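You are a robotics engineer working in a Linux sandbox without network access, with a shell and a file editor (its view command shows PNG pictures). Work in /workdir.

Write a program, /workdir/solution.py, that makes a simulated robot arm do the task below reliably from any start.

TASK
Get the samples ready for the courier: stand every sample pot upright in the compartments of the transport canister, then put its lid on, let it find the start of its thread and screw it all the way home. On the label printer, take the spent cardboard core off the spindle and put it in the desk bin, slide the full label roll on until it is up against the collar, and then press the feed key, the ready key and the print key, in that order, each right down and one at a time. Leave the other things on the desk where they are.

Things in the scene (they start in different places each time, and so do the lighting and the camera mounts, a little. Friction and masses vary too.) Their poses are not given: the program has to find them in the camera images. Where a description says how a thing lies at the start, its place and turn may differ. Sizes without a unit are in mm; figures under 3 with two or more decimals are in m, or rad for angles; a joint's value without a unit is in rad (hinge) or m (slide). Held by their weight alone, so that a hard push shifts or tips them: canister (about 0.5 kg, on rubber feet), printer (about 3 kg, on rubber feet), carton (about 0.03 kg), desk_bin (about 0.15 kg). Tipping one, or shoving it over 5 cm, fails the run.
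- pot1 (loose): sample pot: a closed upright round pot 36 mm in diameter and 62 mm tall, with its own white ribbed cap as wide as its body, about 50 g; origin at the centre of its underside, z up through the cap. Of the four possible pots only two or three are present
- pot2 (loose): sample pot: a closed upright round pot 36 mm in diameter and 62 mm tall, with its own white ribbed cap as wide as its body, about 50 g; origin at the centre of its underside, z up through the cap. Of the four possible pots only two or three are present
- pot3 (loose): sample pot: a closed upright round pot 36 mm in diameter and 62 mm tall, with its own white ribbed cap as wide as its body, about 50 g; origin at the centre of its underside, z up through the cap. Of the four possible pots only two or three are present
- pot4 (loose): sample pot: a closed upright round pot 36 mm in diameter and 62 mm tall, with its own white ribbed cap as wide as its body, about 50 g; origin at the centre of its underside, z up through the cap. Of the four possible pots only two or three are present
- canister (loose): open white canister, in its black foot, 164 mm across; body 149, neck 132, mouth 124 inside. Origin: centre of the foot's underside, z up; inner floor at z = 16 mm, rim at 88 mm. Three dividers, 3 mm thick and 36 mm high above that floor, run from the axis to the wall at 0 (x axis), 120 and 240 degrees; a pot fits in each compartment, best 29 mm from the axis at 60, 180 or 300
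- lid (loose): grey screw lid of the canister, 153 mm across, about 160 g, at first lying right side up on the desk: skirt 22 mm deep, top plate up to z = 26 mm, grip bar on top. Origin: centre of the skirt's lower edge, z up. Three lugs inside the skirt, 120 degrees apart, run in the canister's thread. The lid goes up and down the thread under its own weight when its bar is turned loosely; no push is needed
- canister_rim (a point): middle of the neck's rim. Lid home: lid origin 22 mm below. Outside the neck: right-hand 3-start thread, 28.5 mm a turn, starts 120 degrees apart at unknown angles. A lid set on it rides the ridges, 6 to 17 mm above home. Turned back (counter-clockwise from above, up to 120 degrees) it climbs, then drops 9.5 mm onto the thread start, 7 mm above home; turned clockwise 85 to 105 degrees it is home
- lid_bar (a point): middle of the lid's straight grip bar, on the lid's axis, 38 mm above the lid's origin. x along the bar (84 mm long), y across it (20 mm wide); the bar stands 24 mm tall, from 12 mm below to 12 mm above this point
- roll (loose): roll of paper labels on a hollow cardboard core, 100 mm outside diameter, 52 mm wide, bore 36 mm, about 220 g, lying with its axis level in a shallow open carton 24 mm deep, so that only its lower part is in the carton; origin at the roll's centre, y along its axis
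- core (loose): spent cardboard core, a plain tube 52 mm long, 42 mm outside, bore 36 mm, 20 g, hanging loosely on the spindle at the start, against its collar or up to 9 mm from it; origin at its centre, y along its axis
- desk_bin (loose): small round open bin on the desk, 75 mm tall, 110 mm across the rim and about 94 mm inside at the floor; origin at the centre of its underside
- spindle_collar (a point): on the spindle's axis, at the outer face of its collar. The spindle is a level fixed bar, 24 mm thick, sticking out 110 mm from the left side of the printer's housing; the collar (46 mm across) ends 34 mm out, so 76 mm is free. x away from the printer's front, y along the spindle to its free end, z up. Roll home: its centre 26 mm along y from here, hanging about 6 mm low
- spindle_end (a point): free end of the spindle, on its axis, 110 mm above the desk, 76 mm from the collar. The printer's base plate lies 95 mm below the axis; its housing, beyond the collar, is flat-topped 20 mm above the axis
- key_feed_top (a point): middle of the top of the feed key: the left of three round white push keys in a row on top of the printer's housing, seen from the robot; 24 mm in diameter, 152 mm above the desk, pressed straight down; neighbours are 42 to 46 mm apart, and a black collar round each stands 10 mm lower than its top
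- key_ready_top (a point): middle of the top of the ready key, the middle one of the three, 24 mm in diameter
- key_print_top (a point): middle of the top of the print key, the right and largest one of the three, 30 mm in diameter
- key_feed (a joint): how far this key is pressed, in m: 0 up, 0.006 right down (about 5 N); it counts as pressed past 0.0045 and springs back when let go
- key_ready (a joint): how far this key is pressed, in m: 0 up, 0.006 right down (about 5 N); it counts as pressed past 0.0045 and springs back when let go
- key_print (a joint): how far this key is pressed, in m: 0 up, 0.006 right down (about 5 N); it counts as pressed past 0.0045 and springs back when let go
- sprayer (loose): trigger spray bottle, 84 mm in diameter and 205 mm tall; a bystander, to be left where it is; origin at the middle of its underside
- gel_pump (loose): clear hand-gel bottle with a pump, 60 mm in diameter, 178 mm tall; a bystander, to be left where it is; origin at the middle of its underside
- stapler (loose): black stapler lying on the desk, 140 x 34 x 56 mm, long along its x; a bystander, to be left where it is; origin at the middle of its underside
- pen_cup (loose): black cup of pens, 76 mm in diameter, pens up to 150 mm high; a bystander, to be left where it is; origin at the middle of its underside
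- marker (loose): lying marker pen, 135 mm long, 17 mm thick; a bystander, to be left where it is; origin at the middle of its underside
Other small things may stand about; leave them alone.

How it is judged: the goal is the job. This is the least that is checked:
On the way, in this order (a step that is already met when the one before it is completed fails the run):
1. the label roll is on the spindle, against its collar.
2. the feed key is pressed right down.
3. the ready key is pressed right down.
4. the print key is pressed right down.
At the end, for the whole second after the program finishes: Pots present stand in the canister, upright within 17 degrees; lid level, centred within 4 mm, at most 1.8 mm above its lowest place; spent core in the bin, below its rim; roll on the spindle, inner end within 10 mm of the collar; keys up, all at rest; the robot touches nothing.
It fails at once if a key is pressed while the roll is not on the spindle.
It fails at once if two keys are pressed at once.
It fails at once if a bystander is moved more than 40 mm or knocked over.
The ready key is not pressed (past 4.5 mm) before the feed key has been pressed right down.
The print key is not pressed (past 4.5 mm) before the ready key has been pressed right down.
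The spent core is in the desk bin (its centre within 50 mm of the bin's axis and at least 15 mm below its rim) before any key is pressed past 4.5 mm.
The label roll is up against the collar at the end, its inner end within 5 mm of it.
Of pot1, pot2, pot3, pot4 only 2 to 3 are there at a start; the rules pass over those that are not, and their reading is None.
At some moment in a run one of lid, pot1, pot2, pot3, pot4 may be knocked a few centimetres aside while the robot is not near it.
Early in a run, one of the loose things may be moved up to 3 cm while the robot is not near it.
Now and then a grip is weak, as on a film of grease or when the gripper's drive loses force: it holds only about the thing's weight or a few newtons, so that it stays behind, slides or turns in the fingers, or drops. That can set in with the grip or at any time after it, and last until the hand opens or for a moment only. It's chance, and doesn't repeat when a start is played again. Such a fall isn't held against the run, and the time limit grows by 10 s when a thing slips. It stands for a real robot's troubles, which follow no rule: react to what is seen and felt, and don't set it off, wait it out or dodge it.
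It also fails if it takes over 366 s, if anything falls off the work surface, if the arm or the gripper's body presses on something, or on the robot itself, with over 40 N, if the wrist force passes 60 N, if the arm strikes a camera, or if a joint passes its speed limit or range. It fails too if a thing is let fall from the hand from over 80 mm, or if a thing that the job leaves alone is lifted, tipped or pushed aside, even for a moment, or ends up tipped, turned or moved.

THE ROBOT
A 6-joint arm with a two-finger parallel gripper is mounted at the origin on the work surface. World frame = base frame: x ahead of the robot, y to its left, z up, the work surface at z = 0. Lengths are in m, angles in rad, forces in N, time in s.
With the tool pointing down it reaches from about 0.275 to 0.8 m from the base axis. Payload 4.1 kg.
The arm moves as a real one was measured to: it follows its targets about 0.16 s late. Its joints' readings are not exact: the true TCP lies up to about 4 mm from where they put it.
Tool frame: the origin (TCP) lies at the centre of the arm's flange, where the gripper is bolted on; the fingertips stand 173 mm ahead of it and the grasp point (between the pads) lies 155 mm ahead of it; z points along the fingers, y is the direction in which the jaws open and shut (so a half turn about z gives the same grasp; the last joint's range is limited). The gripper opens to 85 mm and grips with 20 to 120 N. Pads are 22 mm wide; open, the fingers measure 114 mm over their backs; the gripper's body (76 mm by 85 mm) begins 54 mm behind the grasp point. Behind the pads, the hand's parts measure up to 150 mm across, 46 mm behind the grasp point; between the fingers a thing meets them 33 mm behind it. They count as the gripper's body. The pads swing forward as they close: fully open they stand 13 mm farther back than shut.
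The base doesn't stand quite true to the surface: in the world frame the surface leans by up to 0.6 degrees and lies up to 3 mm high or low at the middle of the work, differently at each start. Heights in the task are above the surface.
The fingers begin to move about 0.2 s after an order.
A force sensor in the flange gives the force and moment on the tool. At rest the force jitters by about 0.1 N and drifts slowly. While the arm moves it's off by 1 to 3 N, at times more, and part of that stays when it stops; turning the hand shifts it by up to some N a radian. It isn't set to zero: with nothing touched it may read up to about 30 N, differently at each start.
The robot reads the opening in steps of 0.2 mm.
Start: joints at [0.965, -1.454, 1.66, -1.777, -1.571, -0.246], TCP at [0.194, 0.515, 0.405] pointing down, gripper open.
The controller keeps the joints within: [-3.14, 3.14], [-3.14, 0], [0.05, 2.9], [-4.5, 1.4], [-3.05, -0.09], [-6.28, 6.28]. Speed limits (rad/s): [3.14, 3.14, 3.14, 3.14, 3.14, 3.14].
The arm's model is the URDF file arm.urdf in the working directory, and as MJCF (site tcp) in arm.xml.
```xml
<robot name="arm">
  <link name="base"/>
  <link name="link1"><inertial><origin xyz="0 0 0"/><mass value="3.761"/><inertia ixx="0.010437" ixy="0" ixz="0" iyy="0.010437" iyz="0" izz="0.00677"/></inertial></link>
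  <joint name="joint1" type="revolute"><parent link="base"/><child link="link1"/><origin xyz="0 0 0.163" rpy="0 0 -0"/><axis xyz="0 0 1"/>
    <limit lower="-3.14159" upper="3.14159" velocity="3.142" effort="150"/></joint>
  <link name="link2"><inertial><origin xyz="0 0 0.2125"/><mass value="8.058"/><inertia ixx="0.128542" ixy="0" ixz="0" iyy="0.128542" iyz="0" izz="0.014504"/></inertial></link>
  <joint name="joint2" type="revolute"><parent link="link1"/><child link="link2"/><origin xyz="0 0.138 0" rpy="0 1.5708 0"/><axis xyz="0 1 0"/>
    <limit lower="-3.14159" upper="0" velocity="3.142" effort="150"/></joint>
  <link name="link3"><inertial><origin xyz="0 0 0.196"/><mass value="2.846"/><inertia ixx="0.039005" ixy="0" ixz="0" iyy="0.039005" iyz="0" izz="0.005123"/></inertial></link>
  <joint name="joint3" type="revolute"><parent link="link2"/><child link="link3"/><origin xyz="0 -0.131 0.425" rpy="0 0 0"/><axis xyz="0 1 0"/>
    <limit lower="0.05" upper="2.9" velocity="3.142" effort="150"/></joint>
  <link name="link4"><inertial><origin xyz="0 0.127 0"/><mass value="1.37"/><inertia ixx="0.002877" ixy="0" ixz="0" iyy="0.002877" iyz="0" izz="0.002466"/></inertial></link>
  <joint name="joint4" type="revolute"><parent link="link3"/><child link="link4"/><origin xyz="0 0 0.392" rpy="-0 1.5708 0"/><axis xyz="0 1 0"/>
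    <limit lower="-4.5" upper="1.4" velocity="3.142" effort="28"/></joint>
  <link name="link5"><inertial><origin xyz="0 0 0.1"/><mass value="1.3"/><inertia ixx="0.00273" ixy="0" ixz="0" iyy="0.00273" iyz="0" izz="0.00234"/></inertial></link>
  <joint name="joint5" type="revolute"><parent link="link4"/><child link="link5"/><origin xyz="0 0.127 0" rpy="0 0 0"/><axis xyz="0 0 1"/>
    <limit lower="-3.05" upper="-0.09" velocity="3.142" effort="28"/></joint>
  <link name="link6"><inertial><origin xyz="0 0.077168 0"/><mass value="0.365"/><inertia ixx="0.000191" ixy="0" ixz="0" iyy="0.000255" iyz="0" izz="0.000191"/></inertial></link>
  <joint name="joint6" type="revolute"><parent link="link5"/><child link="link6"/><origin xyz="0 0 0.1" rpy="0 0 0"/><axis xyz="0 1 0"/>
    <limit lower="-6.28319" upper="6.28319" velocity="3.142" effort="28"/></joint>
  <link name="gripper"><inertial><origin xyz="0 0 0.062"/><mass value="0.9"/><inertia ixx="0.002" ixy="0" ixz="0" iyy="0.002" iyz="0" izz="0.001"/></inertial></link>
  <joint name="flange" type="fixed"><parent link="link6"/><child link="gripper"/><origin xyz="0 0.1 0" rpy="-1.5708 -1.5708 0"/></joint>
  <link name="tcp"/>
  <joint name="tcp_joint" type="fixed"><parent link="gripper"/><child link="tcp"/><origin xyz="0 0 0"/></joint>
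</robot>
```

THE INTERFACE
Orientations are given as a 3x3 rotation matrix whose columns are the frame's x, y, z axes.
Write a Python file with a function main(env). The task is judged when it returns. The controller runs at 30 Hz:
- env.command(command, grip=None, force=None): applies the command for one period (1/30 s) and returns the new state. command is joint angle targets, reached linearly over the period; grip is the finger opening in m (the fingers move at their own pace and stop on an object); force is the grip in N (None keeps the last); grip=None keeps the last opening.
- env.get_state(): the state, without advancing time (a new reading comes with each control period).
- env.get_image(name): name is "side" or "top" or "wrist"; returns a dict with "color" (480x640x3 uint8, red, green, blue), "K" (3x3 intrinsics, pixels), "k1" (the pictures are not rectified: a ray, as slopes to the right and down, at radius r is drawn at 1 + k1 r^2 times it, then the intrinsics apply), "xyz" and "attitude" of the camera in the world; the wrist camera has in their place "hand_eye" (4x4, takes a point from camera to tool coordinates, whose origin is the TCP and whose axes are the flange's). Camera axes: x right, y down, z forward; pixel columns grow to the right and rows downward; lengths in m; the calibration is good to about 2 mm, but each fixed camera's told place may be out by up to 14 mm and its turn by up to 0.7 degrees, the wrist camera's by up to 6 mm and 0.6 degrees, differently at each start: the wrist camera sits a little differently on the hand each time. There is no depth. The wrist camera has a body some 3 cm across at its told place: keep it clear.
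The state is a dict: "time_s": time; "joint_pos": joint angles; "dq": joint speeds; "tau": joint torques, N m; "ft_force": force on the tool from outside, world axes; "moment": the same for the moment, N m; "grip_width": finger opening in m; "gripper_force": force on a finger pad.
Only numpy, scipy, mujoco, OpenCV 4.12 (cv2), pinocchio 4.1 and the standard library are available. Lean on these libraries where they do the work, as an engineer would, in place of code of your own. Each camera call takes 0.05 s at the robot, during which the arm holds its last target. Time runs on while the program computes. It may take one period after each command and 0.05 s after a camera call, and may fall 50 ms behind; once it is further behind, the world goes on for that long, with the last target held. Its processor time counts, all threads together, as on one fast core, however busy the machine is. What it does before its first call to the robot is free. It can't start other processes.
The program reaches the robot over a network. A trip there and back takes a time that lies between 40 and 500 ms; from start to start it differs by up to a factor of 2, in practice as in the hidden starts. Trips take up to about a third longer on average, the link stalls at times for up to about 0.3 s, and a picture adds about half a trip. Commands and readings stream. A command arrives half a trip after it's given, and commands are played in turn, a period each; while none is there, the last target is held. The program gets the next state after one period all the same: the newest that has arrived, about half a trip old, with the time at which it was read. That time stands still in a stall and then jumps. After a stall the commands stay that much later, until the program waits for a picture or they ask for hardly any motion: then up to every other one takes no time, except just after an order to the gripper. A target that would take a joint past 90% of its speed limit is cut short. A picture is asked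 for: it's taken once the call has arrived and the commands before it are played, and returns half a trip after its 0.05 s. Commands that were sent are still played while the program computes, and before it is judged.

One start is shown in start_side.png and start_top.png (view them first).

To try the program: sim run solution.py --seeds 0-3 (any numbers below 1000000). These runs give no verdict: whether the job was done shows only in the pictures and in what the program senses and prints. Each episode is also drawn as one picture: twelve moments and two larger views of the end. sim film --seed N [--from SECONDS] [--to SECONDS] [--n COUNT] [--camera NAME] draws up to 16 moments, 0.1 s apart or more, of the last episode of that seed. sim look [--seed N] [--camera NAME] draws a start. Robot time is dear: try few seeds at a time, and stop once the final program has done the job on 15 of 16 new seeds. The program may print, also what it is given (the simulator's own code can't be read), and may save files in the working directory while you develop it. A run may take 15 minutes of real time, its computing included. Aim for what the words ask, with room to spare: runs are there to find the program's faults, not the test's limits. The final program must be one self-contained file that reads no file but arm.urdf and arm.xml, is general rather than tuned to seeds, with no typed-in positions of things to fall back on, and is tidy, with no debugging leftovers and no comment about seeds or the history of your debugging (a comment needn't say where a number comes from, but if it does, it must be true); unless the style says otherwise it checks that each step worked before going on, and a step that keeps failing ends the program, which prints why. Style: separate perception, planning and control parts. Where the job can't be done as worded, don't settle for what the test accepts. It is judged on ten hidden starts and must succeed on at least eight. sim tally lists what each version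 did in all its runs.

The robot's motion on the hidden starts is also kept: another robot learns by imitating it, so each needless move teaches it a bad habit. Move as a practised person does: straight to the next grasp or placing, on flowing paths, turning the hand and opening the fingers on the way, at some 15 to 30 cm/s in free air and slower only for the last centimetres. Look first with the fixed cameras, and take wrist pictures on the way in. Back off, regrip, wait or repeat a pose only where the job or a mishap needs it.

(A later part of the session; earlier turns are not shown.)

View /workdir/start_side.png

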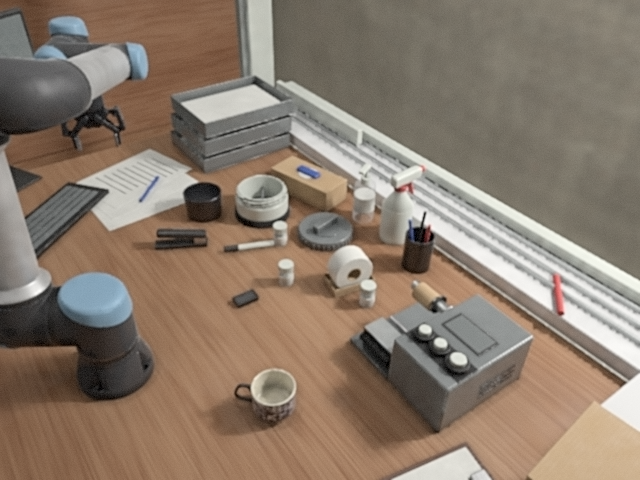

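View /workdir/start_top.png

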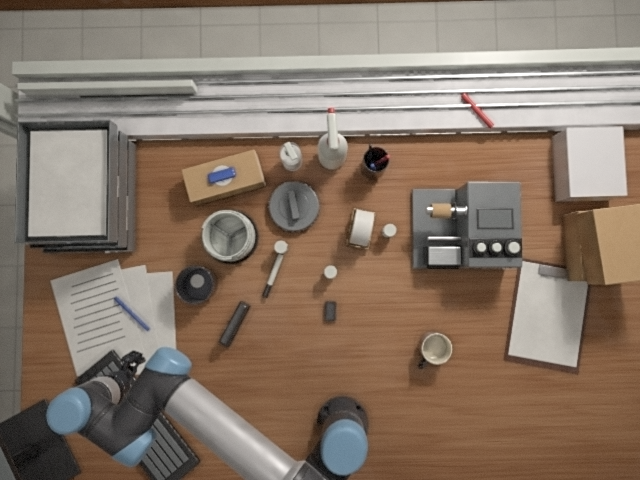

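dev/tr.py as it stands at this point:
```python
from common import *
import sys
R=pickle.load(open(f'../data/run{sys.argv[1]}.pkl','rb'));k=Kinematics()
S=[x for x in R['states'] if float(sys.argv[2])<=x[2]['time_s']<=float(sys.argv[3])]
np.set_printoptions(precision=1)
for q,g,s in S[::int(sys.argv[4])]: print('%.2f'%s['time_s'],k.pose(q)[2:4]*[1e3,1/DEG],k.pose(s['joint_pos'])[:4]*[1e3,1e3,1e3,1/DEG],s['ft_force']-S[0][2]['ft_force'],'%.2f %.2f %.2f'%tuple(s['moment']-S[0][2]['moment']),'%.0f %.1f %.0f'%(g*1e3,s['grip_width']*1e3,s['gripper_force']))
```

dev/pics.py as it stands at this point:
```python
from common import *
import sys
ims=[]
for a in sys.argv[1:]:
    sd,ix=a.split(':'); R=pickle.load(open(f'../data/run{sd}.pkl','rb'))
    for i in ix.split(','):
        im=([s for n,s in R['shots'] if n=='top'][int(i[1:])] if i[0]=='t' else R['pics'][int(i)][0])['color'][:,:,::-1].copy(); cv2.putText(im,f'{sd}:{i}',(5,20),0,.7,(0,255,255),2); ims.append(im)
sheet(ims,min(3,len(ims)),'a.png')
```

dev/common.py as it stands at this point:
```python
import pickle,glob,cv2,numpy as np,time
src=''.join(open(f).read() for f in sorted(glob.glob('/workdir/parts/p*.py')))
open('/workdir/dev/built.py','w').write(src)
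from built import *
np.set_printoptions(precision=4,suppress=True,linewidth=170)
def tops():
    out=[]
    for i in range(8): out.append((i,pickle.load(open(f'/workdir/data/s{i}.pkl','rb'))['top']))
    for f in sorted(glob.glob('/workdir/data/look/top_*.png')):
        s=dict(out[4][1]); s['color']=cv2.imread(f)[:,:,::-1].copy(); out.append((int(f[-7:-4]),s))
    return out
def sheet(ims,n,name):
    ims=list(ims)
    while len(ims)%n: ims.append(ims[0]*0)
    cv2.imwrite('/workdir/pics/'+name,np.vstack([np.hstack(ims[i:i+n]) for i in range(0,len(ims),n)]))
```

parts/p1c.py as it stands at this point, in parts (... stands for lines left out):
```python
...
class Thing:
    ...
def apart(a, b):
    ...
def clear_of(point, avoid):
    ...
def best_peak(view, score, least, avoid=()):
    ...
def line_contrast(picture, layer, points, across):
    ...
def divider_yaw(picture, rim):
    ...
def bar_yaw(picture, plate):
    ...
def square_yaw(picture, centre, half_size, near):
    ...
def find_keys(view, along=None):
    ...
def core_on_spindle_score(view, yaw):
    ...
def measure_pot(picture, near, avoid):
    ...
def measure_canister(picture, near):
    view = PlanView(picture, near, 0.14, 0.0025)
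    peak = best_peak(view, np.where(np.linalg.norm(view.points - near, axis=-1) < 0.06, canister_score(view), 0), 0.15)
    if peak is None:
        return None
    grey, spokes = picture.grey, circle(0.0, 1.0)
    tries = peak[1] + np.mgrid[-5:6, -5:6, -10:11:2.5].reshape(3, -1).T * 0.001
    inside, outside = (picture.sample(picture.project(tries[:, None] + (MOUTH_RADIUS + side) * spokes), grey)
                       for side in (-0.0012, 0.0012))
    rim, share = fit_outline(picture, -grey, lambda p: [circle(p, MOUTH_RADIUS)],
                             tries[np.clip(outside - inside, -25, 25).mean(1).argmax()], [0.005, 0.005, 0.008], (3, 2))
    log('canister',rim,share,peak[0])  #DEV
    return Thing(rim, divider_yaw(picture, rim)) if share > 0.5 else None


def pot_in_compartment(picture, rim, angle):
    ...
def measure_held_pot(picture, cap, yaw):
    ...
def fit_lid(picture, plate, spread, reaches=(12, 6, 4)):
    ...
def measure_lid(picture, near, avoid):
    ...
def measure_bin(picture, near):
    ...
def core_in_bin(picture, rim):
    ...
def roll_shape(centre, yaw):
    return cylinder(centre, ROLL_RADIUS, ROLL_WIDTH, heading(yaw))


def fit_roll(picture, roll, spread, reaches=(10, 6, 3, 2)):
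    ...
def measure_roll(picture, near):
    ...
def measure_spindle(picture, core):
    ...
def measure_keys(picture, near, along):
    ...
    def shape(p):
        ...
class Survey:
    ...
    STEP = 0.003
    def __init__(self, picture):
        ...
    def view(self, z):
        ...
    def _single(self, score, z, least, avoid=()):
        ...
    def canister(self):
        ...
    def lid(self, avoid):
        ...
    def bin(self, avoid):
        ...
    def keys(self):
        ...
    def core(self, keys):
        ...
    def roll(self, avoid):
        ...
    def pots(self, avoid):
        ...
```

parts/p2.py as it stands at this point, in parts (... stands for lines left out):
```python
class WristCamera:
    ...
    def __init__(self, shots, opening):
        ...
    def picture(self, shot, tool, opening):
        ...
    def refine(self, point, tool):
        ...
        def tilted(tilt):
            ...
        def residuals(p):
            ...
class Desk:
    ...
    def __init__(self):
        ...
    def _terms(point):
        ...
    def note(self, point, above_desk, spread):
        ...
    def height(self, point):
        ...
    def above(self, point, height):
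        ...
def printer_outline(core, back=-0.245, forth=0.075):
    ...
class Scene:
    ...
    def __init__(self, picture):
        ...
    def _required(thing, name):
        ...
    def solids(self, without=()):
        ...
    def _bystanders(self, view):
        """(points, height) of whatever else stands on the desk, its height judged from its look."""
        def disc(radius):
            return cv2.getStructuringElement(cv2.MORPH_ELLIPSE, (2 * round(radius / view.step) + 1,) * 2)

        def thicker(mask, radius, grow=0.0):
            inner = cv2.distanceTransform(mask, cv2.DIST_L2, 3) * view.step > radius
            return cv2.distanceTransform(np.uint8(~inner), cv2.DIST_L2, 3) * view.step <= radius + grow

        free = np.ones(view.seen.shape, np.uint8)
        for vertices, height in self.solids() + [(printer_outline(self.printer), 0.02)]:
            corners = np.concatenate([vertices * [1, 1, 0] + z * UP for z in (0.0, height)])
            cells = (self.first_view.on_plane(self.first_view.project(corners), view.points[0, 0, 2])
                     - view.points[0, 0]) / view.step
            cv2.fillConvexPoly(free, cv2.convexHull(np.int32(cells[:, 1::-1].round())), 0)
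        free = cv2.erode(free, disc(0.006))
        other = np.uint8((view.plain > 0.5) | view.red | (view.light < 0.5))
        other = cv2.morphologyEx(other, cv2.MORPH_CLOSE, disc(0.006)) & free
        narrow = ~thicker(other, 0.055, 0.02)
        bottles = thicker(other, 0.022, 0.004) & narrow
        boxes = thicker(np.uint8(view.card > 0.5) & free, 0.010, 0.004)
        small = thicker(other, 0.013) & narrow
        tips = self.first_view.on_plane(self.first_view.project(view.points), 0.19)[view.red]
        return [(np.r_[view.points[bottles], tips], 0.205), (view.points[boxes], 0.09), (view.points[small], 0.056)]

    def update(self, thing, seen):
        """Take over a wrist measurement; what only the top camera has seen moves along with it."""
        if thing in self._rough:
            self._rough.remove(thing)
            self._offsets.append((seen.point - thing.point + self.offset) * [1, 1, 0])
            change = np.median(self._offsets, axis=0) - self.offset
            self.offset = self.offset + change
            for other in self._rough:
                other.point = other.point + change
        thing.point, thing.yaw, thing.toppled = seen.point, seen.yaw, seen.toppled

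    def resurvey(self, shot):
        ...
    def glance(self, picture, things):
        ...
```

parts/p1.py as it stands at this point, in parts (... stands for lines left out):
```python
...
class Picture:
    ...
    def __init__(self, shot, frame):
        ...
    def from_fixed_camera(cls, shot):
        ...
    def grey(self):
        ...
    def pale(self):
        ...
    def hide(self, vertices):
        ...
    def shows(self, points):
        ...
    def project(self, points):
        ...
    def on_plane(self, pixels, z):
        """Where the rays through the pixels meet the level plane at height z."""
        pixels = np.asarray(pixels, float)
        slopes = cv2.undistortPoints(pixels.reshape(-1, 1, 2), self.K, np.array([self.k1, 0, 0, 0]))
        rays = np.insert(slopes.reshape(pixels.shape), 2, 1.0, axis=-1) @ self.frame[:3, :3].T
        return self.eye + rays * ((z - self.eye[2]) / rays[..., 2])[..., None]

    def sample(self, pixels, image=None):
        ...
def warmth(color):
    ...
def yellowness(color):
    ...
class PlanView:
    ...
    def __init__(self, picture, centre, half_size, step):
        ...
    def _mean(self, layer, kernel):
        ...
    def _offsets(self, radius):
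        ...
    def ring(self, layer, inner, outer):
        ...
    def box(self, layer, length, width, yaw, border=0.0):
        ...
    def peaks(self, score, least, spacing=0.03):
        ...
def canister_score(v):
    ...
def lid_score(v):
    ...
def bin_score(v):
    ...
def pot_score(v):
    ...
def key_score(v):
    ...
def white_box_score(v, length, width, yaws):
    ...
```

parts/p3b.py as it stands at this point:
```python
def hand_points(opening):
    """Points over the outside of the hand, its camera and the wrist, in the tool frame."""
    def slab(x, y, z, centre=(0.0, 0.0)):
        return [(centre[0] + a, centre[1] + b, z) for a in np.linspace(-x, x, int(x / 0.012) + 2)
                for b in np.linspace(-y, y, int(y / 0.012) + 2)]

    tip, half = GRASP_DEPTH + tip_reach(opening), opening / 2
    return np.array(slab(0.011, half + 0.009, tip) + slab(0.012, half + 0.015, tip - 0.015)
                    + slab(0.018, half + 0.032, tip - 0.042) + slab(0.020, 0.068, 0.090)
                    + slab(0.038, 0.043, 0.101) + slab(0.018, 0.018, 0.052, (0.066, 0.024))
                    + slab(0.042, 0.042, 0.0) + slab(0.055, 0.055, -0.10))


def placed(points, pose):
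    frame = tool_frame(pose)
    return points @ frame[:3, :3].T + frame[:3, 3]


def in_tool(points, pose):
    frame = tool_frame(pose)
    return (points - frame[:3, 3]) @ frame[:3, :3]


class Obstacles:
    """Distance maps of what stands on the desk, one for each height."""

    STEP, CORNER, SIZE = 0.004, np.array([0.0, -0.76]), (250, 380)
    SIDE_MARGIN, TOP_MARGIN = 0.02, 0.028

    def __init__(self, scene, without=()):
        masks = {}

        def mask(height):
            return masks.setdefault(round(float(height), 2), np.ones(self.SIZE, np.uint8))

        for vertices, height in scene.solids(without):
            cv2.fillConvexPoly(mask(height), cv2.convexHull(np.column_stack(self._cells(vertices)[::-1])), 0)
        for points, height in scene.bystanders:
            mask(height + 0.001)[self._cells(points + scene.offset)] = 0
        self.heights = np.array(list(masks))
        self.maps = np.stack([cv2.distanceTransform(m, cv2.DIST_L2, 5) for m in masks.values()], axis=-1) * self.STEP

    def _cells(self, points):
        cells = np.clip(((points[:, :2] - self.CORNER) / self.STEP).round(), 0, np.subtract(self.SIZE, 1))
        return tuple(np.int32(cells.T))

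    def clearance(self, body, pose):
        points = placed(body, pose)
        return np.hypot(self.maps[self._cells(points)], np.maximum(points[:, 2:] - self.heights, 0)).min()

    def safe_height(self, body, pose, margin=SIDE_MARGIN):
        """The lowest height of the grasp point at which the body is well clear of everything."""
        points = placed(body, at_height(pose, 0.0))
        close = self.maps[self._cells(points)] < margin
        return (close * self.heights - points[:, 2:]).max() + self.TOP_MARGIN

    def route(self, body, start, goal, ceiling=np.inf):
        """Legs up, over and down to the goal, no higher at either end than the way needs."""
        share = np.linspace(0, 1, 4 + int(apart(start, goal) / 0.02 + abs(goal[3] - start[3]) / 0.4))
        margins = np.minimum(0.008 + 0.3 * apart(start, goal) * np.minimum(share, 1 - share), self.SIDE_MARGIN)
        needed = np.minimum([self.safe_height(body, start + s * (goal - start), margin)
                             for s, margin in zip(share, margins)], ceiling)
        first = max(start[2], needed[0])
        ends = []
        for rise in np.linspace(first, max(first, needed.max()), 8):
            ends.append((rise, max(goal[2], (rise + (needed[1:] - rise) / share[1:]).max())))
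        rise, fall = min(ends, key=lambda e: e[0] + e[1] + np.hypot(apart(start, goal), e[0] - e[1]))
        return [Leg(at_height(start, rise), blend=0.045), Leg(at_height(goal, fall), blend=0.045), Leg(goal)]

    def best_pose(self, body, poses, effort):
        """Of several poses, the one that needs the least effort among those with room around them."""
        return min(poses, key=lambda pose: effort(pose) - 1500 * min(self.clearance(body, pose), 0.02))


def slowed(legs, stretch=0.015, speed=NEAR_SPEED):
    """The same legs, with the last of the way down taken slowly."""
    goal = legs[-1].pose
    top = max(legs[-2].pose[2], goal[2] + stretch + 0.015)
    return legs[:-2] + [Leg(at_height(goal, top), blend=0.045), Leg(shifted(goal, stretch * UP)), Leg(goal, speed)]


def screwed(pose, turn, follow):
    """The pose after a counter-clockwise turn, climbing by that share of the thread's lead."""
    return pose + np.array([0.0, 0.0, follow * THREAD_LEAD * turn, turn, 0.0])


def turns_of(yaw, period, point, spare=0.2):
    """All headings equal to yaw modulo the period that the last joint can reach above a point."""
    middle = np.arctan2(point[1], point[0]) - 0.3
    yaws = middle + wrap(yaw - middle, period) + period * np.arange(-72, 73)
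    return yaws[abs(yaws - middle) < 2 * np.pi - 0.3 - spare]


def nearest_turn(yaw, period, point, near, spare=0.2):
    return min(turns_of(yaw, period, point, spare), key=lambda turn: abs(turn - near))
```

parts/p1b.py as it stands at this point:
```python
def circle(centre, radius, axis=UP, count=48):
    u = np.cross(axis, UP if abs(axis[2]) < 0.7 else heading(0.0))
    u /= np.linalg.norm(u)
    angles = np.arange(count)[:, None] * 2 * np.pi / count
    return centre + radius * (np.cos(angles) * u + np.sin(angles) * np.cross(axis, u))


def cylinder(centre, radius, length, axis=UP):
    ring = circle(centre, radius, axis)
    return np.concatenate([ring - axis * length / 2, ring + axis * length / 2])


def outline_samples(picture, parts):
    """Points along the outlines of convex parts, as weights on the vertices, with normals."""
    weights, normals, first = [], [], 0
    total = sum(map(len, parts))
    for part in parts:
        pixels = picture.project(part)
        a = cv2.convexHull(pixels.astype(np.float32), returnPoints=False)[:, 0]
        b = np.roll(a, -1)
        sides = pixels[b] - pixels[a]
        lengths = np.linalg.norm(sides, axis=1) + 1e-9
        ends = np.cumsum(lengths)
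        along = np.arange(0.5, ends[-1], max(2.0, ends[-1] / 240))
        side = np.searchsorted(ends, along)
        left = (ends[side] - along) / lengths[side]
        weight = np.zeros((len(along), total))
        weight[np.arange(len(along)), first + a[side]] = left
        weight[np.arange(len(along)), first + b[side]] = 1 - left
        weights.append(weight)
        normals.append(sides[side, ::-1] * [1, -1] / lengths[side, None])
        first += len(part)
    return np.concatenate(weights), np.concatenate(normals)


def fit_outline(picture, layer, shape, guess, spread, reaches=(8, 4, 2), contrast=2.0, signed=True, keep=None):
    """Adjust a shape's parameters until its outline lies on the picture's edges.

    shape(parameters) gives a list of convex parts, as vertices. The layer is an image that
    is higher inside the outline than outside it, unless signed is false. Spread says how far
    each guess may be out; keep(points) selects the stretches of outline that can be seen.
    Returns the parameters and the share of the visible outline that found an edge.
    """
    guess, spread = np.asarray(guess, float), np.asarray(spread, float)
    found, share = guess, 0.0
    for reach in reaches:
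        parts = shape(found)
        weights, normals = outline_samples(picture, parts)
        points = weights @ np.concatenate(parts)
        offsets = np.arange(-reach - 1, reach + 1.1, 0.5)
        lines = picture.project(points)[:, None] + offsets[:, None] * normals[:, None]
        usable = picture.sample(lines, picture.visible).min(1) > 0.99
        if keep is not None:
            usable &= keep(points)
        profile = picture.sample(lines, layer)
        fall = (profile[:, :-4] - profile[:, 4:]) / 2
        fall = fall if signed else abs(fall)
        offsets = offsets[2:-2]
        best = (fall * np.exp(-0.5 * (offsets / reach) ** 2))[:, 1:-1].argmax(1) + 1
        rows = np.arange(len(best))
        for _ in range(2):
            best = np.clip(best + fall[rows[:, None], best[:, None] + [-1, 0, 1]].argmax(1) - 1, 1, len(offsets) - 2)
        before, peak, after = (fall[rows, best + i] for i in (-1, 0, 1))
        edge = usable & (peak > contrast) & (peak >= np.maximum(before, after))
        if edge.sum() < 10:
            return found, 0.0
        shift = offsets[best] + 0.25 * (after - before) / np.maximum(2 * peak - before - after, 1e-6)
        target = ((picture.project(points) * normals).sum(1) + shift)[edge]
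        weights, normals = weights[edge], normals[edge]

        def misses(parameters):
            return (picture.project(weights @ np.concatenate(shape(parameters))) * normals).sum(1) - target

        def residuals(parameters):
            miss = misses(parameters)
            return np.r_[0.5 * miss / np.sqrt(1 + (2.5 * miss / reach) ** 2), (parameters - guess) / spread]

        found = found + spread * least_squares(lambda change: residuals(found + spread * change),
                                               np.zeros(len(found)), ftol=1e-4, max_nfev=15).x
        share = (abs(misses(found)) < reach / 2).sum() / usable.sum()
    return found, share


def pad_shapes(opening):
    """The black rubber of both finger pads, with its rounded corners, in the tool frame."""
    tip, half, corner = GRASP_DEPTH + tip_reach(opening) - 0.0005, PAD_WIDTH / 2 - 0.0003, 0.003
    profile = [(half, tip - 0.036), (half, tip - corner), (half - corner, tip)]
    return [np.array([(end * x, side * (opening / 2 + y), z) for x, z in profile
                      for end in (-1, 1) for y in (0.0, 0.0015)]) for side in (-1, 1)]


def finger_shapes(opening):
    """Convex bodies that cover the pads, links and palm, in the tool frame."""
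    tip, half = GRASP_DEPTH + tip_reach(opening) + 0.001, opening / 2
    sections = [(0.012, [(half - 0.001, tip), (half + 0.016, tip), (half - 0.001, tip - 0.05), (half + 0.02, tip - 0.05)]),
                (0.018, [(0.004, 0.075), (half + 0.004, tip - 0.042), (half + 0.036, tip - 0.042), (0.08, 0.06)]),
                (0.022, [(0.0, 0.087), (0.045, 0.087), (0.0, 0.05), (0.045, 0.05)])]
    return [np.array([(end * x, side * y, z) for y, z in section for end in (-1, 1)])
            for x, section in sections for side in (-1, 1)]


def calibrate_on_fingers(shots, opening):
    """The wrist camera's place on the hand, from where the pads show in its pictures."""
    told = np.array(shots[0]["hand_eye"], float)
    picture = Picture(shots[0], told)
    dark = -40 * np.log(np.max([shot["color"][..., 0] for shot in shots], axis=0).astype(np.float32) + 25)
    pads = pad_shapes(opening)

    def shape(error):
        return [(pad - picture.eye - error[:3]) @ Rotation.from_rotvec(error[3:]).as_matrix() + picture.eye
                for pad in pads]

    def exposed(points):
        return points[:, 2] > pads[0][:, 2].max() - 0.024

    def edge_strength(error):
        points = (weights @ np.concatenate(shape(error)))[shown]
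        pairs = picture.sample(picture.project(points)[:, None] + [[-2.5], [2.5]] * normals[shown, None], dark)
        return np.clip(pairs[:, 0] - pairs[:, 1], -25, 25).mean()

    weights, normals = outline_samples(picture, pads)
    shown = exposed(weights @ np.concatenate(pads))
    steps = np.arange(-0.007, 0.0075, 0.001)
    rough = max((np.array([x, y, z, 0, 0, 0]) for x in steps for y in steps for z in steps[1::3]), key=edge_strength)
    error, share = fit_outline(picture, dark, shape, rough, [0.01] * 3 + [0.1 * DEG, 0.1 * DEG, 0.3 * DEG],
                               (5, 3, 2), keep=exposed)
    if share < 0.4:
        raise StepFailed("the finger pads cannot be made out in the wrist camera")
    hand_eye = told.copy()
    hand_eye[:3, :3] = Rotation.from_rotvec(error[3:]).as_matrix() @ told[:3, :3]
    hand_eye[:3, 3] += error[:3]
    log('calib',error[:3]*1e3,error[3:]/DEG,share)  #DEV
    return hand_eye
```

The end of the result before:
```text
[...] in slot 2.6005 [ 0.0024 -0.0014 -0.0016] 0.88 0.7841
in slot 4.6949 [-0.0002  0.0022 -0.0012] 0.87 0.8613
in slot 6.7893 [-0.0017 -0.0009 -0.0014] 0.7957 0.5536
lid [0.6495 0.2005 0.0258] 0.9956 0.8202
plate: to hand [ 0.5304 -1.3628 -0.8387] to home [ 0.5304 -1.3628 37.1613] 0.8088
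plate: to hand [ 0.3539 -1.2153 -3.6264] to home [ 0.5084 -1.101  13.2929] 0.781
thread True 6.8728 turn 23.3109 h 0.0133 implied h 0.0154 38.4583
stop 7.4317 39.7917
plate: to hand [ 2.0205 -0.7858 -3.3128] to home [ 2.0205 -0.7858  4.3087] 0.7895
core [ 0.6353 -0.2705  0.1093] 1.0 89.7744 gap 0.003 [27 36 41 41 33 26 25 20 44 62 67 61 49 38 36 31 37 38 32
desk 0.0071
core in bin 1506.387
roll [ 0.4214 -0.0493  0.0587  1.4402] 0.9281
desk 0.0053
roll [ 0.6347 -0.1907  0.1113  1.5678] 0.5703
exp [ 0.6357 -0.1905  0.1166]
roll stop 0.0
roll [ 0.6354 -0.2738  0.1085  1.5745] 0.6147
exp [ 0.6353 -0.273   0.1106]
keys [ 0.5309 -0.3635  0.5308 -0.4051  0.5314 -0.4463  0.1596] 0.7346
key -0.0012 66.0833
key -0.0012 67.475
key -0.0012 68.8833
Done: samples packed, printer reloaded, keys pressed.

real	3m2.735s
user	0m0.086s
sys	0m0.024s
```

```bash
cd /workdir/dev; grep -h canister ../data/run[13].log; python tr.py 4 37.5 40.5 3; python tr.py 2 15 19 4; python pics.py 1:3,4 3:3 4:2,3,9; grep look ../data/run4.log | head -4
```

View /workdir/pics/a.png

View /workdir/pics/film_18_2.png

```text
canister [0.5112 0.4195 0.0913] 0.9947 0.5166
canister [0.5108 0.414  0.0781] 0.5288 0.5058
canister [0.5151 0.4172 0.0813] 0.4384 0.495
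Stopped: the canister's rim cannot be made out.
canister [0.5793 0.4272 0.0894] 0.9947 0.5649
canister [0.5854 0.4299 0.0785] 0.3904 0.5369
Stopped: the canister's rim cannot be made out.
37.52 [ 135.3 -139.4] [ 597.8  -47.4  138.  -143.5] [0. 0. 0.] 0.00 0.00 0.00 24 24.0 0
37.62 [ 134.4 -134.9] [ 597.8  -47.4  138.  -143.5] [ 0.3 -0.3  0. ] 0.01 0.00 -0.01 24 24.0 0
37.72 [ 134.4 -129.7] [ 597.8  -47.4  138.  -143.5] [ 0.1 -0.2 -0.1] -0.00 0.00 0.00 24 24.0 0
37.83 [ 134.5 -124.6] [ 597.8  -47.5  137.5 -142.7] [ 0.1 -0.3 -0.5] -0.01 0.01 -0.01 24 24.0 0
37.92 [ 134.6 -119.4] [ 597.8  -47.5  136.3 -140.8] [-0.6 -0.7 -0.3] -0.01 0.00 -0.01 24 24.0 0
38.02 [ 134.9 -114.2] [ 597.7  -47.5  135.  -136.8] [-0.3  0.9 -0.4] 0.02 -0.00 -0.00 24 24.0 0
38.12 [ 135.2 -109.1] [ 597.7  -47.5  134.6 -132.2] [-0.8  0.4  2.5] 0.10 0.06 -0.13 24 24.0 3
38.23 [ 135.6 -103.9] [ 597.9  -47.6  134.9 -127.2] [-0.4  0.4  6. ] 0.06 -0.00 -0.15 24 24.0 4
38.33 [136.  -98.8] [ 598.   -47.5  135.2 -122.1] [-0.7  2.6  6.8] 0.56 0.13 -0.24 24 24.0 6
38.42 [136.4 -93.6] [ 597.9  -47.5  135.3 -116.9] [ 0.3  1.7 -0.1] 0.06 -0.01 -0.02 24 24.0 0
38.52 [136.5 -91.8] [ 597.7  -47.5  135.1 -111.8] [-1.6  1.7  0.7] 0.05 0.01 -0.08 24 24.0 2
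38.62 [136.7 -90.3] [ 597.7  -47.6  135.5 -106.6] [-1.   2.1  0.9] 0.09 -0.01 -0.07 24 24.0 2
38.73 [136.6 -89.9] [ 597.7  -47.5  135.9 -101.4] [-1.3  3.1  0. ] 0.18 0.05 -0.10 24 24.0 2
38.83 [135.9 -93.3] [597.7 -47.6 136.3 -96.4] [-2.4  2.6  0.7] 0.10 0.01 -0.09 24 24.0 1
38.92 [134.9 -98.9] [597.7 -47.6 136.5 -93.3] [-1.6  2.3  0.1] 0.08 -0.03 -0.10 24 24.0 1
39.02 [ 133.8 -104.6] [597.7 -47.6 136.7 -91.3] [-1.3  3.1  1.2] 0.11 -0.02 -0.11 24 24.0 2
39.12 [ 132.7 -110.3] [597.7 -47.6 136.7 -90.6] [-1.2  3.3  2.2] 0.13 0.03 -0.12 24 24.0 2
39.23 [ 131.7 -116. ] [597.7 -47.5 136.2 -92.5] [-2.   2.6  0.5] 0.09 -0.01 -0.02 24 24.0 0
39.33 [ 130.9 -121.8] [597.7 -47.5 135.3 -96.6] [-1.7  2.9 -0.2] 0.10 -0.02 -0.03 24 24.0 0
39.42 [ 130.3 -127.5] [ 597.7  -47.5  134.3 -101.8] [-1.4  2.3  0.6] 0.09 -0.03 -0.02 24 24.0 0
39.52 [ 129.8 -133.2] [ 597.7  -47.5  133.3 -107.4] [-1.3  1.8  0.4] 0.09 -0.00 -0.00 24 24.0 0
39.62 [ 129.4 -139. ] [ 597.7  -47.6  132.4 -113.1] [0.7 2.7 2.2] 0.09 -0.04 0.04 24 24.0 1
39.73 [ 129.  -144.7] [ 597.8  -47.6  131.7 -118.8] [-0.4  2.   4.2] 0.12 0.10 0.10 24 24.0 3
39.82 [ 128.7 -148.5] [ 597.9  -47.5  131.2 -124.1] [-1.6  2.1  6.6] 0.30 0.29 0.14 44 24.0 4
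39.92 [ 128.7 -148.5] [ 598.   -47.6  130.6 -130.3] [-0.7  0.8  5.8] 0.04 0.01 0.11 44 24.0 3
40.02 [ 128.7 -148.5] [ 598.   -47.6  130.2 -136. ] [-0.3  0.3  5.7] 0.04 0.01 0.09 44 24.0 3
40.12 [ 128.7 -148.5] [ 597.9  -47.6  129.7 -141.7] [-0.4 -0.1  5.2] 0.09 0.03 0.09 44 24.0 3
40.23 [ 128.7 -148.5] [ 597.9  -47.6  129.4 -146. ] [-0.1 -1.1  5.1] -0.01 0.01 0.08 44 24.0 3
40.33 [ 128.7 -148.5] [ 597.8  -47.6  129.1 -147.7] [-0.  -1.5 -0.1] -0.03 0.02 -0.01 44 27.6 0
40.42 [ 128.7 -148.5] [ 597.7  -47.5  128.8 -148.3] [-0.4 -1.   0.4] -0.02 0.02 -0.01 44 42.3 0
15.01 [ 59.2 120. ] [620.4 -99.7  90.7 120. ] [0. 0. 0.] 0.00 0.00 0.00 0 54.1 0
15.15 [ 59.2 120. ] [619.7 -98.5  73.4 120. ] [0.5 0.1 0.4] -0.02 -0.00 -0.00 0 54.1 0
15.28 [ 59.2 120. ] [619.5 -98.4  63.8 120. ] [ 0.5  0.5 -0. ] -0.04 -0.00 -0.00 0 54.1 0
15.42 [ 59.2 120. ] [619.4 -98.3  60.1 120. ] [1.4 0.1 0.6] -0.03 -0.00 -0.00 0 54.1 0
15.55 [ 59.2 120. ] [619.5 -98.3  59.4 120. ] [0.9 0.5 1.1] -0.03 -0.01 0.01 0 48.2 0
15.68 [ 59.2 120. ] [619.6 -98.4  59.4 120. ] [1.  0.3 2.4] -0.02 -0.07 -0.00 0 35.2 25
15.82 [ 59.3 120. ] [619.6 -98.4  59.4 120. ] [0.7 0.5 3.1] -0.02 -0.02 0.01 0 35.2 25
15.94 [ 64.4 120. ] [619.6 -98.3  59.3 120. ] [0.7 0.7 1.6] -0.00 -0.09 -0.00 0 35.7 5
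16.08 [ 84.4 120. ] [619.6 -98.3  59.2 120. ] [0.5 0.6 1.7] 0.00 -0.10 0.01 0 35.7 4
16.22 [118.2 120. ] [619.6 -98.3  59.2 120. ] [0.6 0.4 1.8] 0.01 -0.10 -0.00 0 35.7 4
16.35 [151.2 121.3] [619.4 -98.3  59.8 120. ] [1.  0.5 0.3] -0.03 -0.03 0.01 0 35.7 3
16.48 [172.5 128. ] [619.3 -98.3  66.7 120. ] [ 0.9 -0.8 -1. ] -0.02 0.00 -0.02 0 35.7 3
16.62 [176.8 138.3] [619.5 -98.3  86.9 120. ] [ 0.3  0.4 -2.2] -0.04 0.01 -0.00 0 29.9 0
16.75 [177.2 148.2] [619.9 -98.3 118.2 120.1] [ 0.  -1.   0.2] -0.06 0.01 -0.02 0 8.5 0
16.88 [177.3 151. ] [621.2 -94.7 149.2 122.3] [-0.  -1.4  1.4] -0.14 0.01 -0.00 0 0.0 0
look 0 4.3 [0.5865 0.2855 0.18   1.3855 0.    ]
look 1 9.1917 [ 0.604  -0.0882  0.18    1.6057  0.    ]
look 2 12.9333 [0.6809 0.0113 0.2517 0.5061 0.    ]
look 3 17.9167 [ 0.5716 -0.0325  0.18   -0.5411  0.    ]
```

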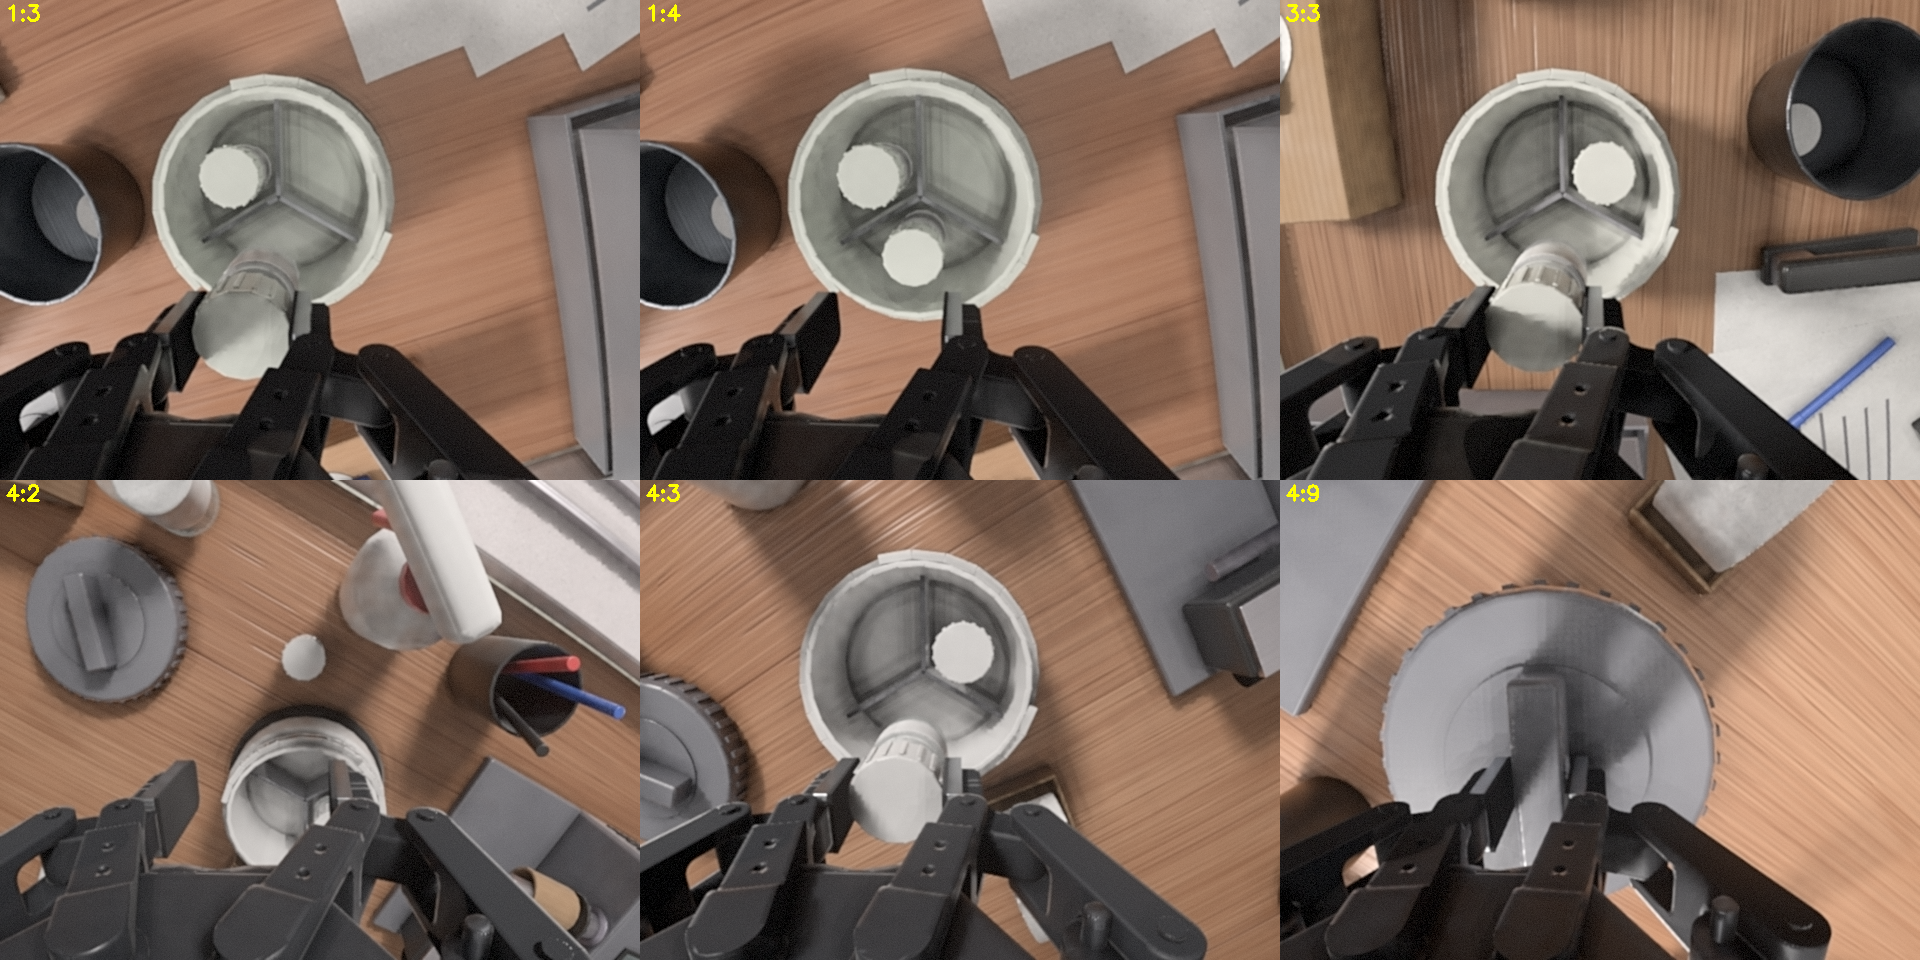

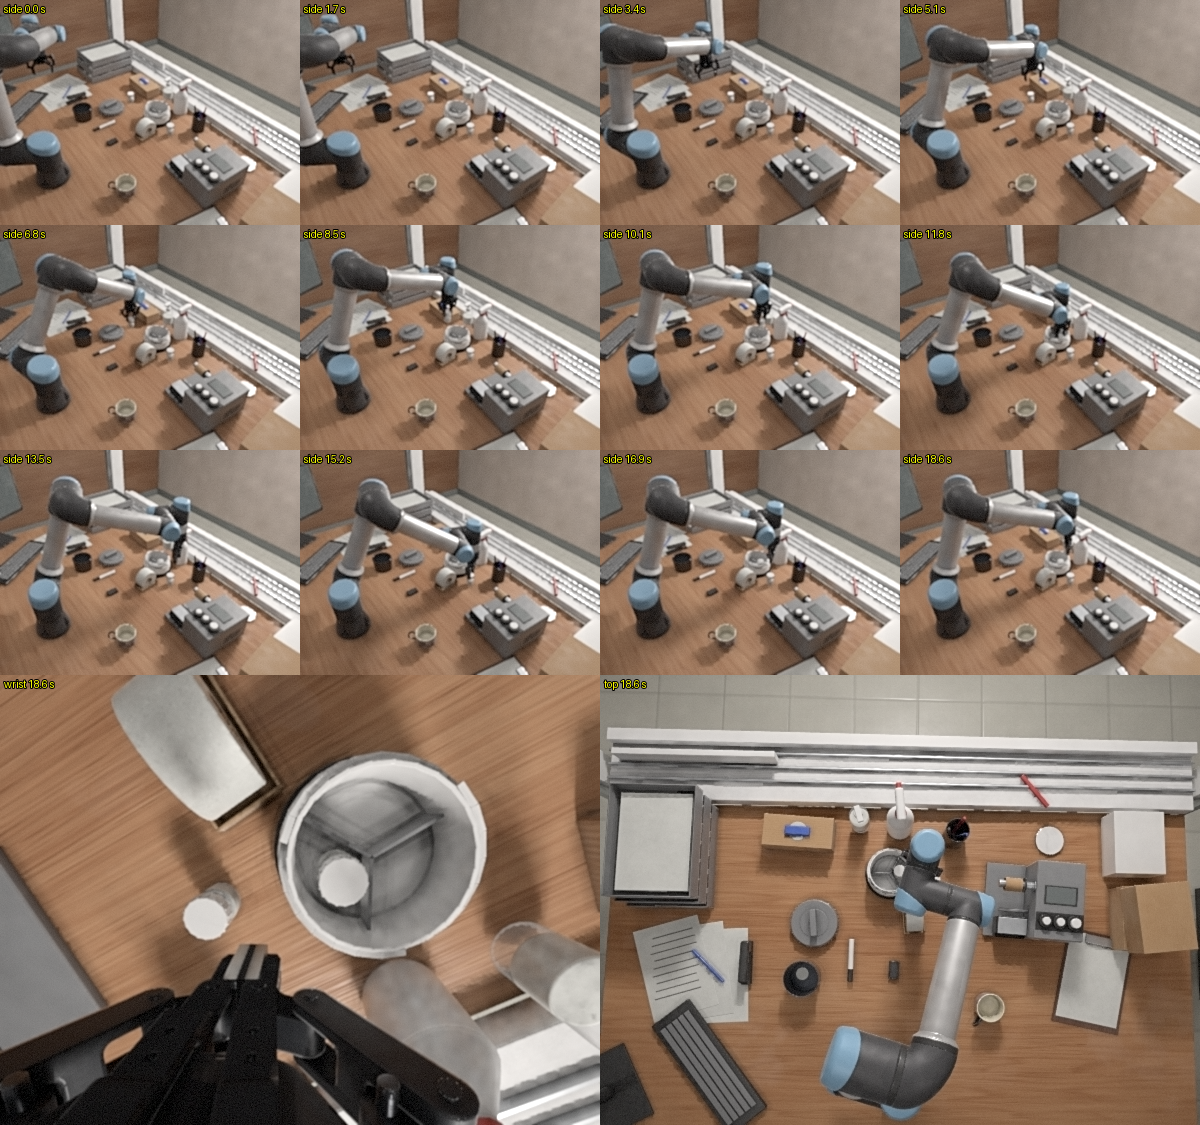

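```bash
cd /workdir; python - <<'E'
s=open('parts/p1c.py').read()
s=s.replace("np.mgrid[-5:6, -5:6, -10:11:2.5]","np.mgrid[-12:13:1.5, -12:13:1.5, -9:10:3]").replace("for side in (-0.0012, 0.0012))","for side in (-0.0015, 0.0015))")
s=s.replace("    return Thing(rim, divider_yaw(picture, rim)) if share > 0.5","    return Thing(rim, divider_yaw(picture, rim)) if share > 0.6")
open('parts/p1c.py','w').write(s)
s=open('parts/p2.py').read()
s=s.replace('''        free = np.ones(view.seen.shape, np.uint8)
''','''        def along_rays(points, z):
            return self.first_view.on_plane(self.first_view.project(points), z)

        def cells(points):
            return (along_rays(points, view.points[0, 0, 2]) - view.points[0, 0])[..., 1::-1] / view.step

        def footprints(mask):
            """Places where both the foot and the shoulder of an upright thing would be in the mask."""
            feet = along_rays(view.points[mask], 0.0)
            shoulders = np.int32(cells(feet + 0.08 * UP).round())
            return feet[ndimage.map_coordinates(mask, shoulders.T[::-1], order=0)]

        free = np.ones(view.seen.shape, np.uint8)
''')
a=s.index("            cells = (self.first_view"); b=s.index("        free = cv2.erode")
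s=s[:a]+"            cv2.fillConvexPoly(free, cv2.convexHull(np.int32(cells(corners).round())), 0)\n"+s[b:]
a=s.index("        tips = self"); b=s.index("    def update(")
s=s[:a]+'''        nozzles = along_rays(view.points[view.red], 0.19)
        return [(np.r_[footprints(bottles), nozzles], 0.205), (view.points[boxes], 0.09), (view.points[small], 0.056)]

'''+s[b:]
open('parts/p2.py','w').write(s)
s=open('parts/p1.py').read()
s=s.replace('''        slopes = cv2.undistortPoints(''','''        if not pixels.size:
            return np.empty((0, 3))
        slopes = cv2.undistortPoints(''')
open('parts/p1.py','w').write(s)
s=open('parts/p3b.py').read()
s=s.replace("        self.maps = np.stack([cv2.distanceTransform(m, cv2.DIST_L2, 5) for m in masks.values()], axis=-1) * self.STEP",
"""        self.maps = self.STEP * np.dstack([cv2.distanceTransform(m, cv2.DIST_L2, 5)
                                           - cv2.distanceTransform(1 - m, cv2.DIST_L2, 5) for m in masks.values()])""")
s=s.replace("        return np.hypot(self.maps[self._cells(points)], np.maximum(points[:, 2:] - self.heights, 0)).min()","        return np.maximum(self.maps[self._cells(points)], points[:, 2:] - self.heights).min()")
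s=s.replace("Distance maps of","Signed distance maps of")
open('parts/p3b.py','w').write(s)
E
cd dev; cat >> common.py <<'E'
def P(sd,i):
    R=pickle.load(open(f'/workdir/data/run{sd}.pkl','rb'))
    sh,F,pose,w=R['pics'][i]; p=Picture(sh,F)
    for s in finger_shapes(w): p.hide(placed(s,pose))
    return p,pose
def over(p,parts,S=3,size=640):
    im=cv2.resize(p.color[:,:,::-1].astype('u1'),None,fx=S,fy=S,interpolation=cv2.INTER_CUBIC)
    for V,c in zip(parts,((0,255,0),(0,0,255),(255,0,0))):
        u=cv2.convexHull(((p.project(V)+.5)*S-.5).round().astype('i4'));cv2.polylines(im,[u],True,c,1)
    return cv2.getRectSubPix(im,(size,size),tuple(np.round((u[:,0].max(0)+u[:,0].min(0))/2)+.5))
E
cat > t11.py <<'E'
from common import *
for sd,i,c in ((1,3,[.511,.4195,.091]),(1,4,[.511,.4195,.091]),(3,3,[.579,.427,.089])): measure_canister(P(sd,i)[0],np.array(c))
ims=[]
for sd,i,c,y in ((0,19,[ 0.6239,-0.2055,0.1123],1.603),(4,15,[0.6357,-0.1905,0.1166],1.567),(4,16,[0.6353,-0.273,0.1106],1.567)):
    p,pose=P(sd,i); r=fit_roll(p,Thing(np.array(c),y),[.005,.005,.005,.02],(20,10,5,3)); ims.append(over(p,[roll_shape(np.array(c),y),roll_shape(r.point,r.yaw)],2.5))
sheet(ims,3,'a.png')
R=pickle.load(open('../data/run4.pkl','rb')); sc=Scene(Picture.from_fixed_camera(R['shots'][1][1]))
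pot=max(sc.pots,key=lambda p:p.point[0]); ob=Obstacles(sc,[pot]); print(np.array([ob.clearance(hand_points(.054),hand_pose(pot.point,y*DEG)) for y in range(0,360,15)])*1e3)
E
python t11.py
```

View /workdir/pics/a.png

```text
canister [0.5114 0.4156 0.0824] 0.4747 0.5015
canister [0.5126 0.4172 0.0798] 0.4685 0.4357
canister [0.5859 0.4302 0.0775] 0.4286 0.5499
roll [ 0.6241 -0.205   0.11    1.6124] 0.6776
roll [ 0.6346 -0.1907  0.1112  1.5691] 0.5349
roll [ 0.6354 -0.2738  0.1085  1.573 ] 0.6204
[-12.7876 -16.     -12.7876 -16.     -16.     -16.     -12.7876 -12.      -4.       0.2667   0.2667   4.      -5.6     -8.7876 -12.7876 -16.     -16.     -16.
 -12.7876 -12.      -4.      -8.     -17.5752 -19.9876]
```

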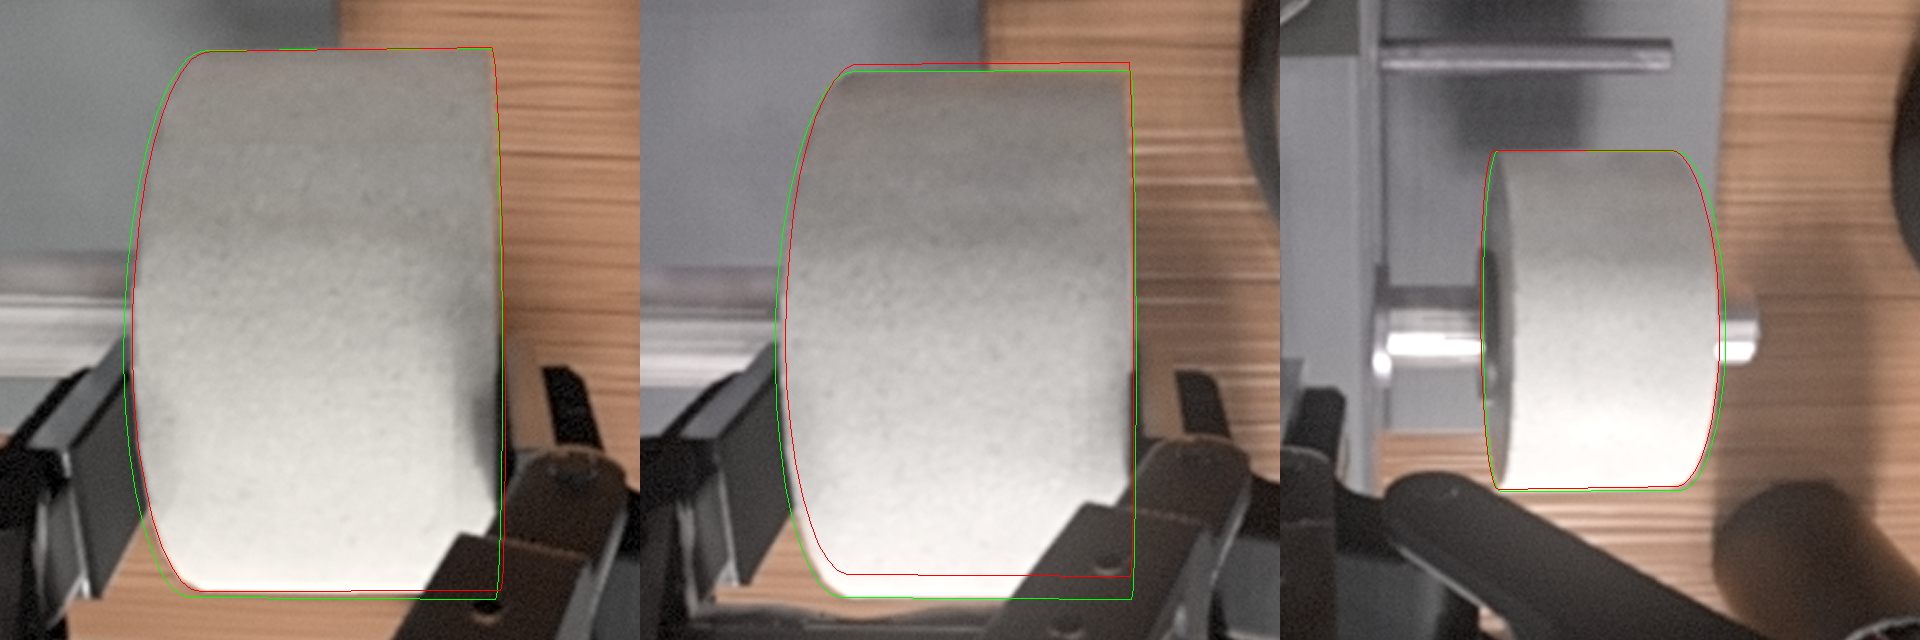

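```bash
cd /workdir; python - <<'E'
s=open('parts/p1b.py').read()
s=s.replace("        usable = picture.sample(lines, picture.visible).min(1) > 0.99\n","        shown = ndimage.minimum_filter1d(picture.sample(lines, picture.visible), 7, axis=1)[:, 2:-2] > 0.99\n        usable = shown[:, shown.shape[1] // 2].copy()\n")
s=s.replace("fall = (profile[:, :-4] - profile[:, 4:]) / 2","fall = shown * (profile[:, :-4] - profile[:, 4:]) / 2").replace("(0.022, [(0.0, 0.087)","(0.020, [(0.0, 0.087)")
open('parts/p1b.py','w').write(s)
s=open('parts/p1c.py').read()
s=s.replace("return cylinder(centre, ROLL_RADIUS, ROLL_WIDTH, heading(yaw))",'"""The roll\'s paper, which is a little narrower than the roll."""\n    return cylinder(centre, ROLL_RADIUS, ROLL_WIDTH - 0.0012, heading(yaw))')
s=s.replace("log('canister',rim,share,peak[0])","log('canister',rim,share,peak[0],peak[1])")
open('parts/p1c.py','w').write(s)
E
cd dev; python t11.py | head -6
```

```text
canister [0.5115 0.4156 0.0827] 0.4587 0.5015 [0.5135 0.4195 0.091 ]
canister [0.5127 0.4172 0.0798] 0.4619 0.4357 [0.5135 0.422  0.091 ]
canister [0.5859 0.4302 0.0775] 0.4338 0.5499 [0.5815 0.4295 0.089 ]
roll [ 0.6241 -0.2054  0.1102  1.6021] 0.8442
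roll [ 0.6343 -0.19    0.1178  1.577 ] 0.5959
roll [ 0.6354 -0.2732  0.1085  1.5738] 0.6273
```

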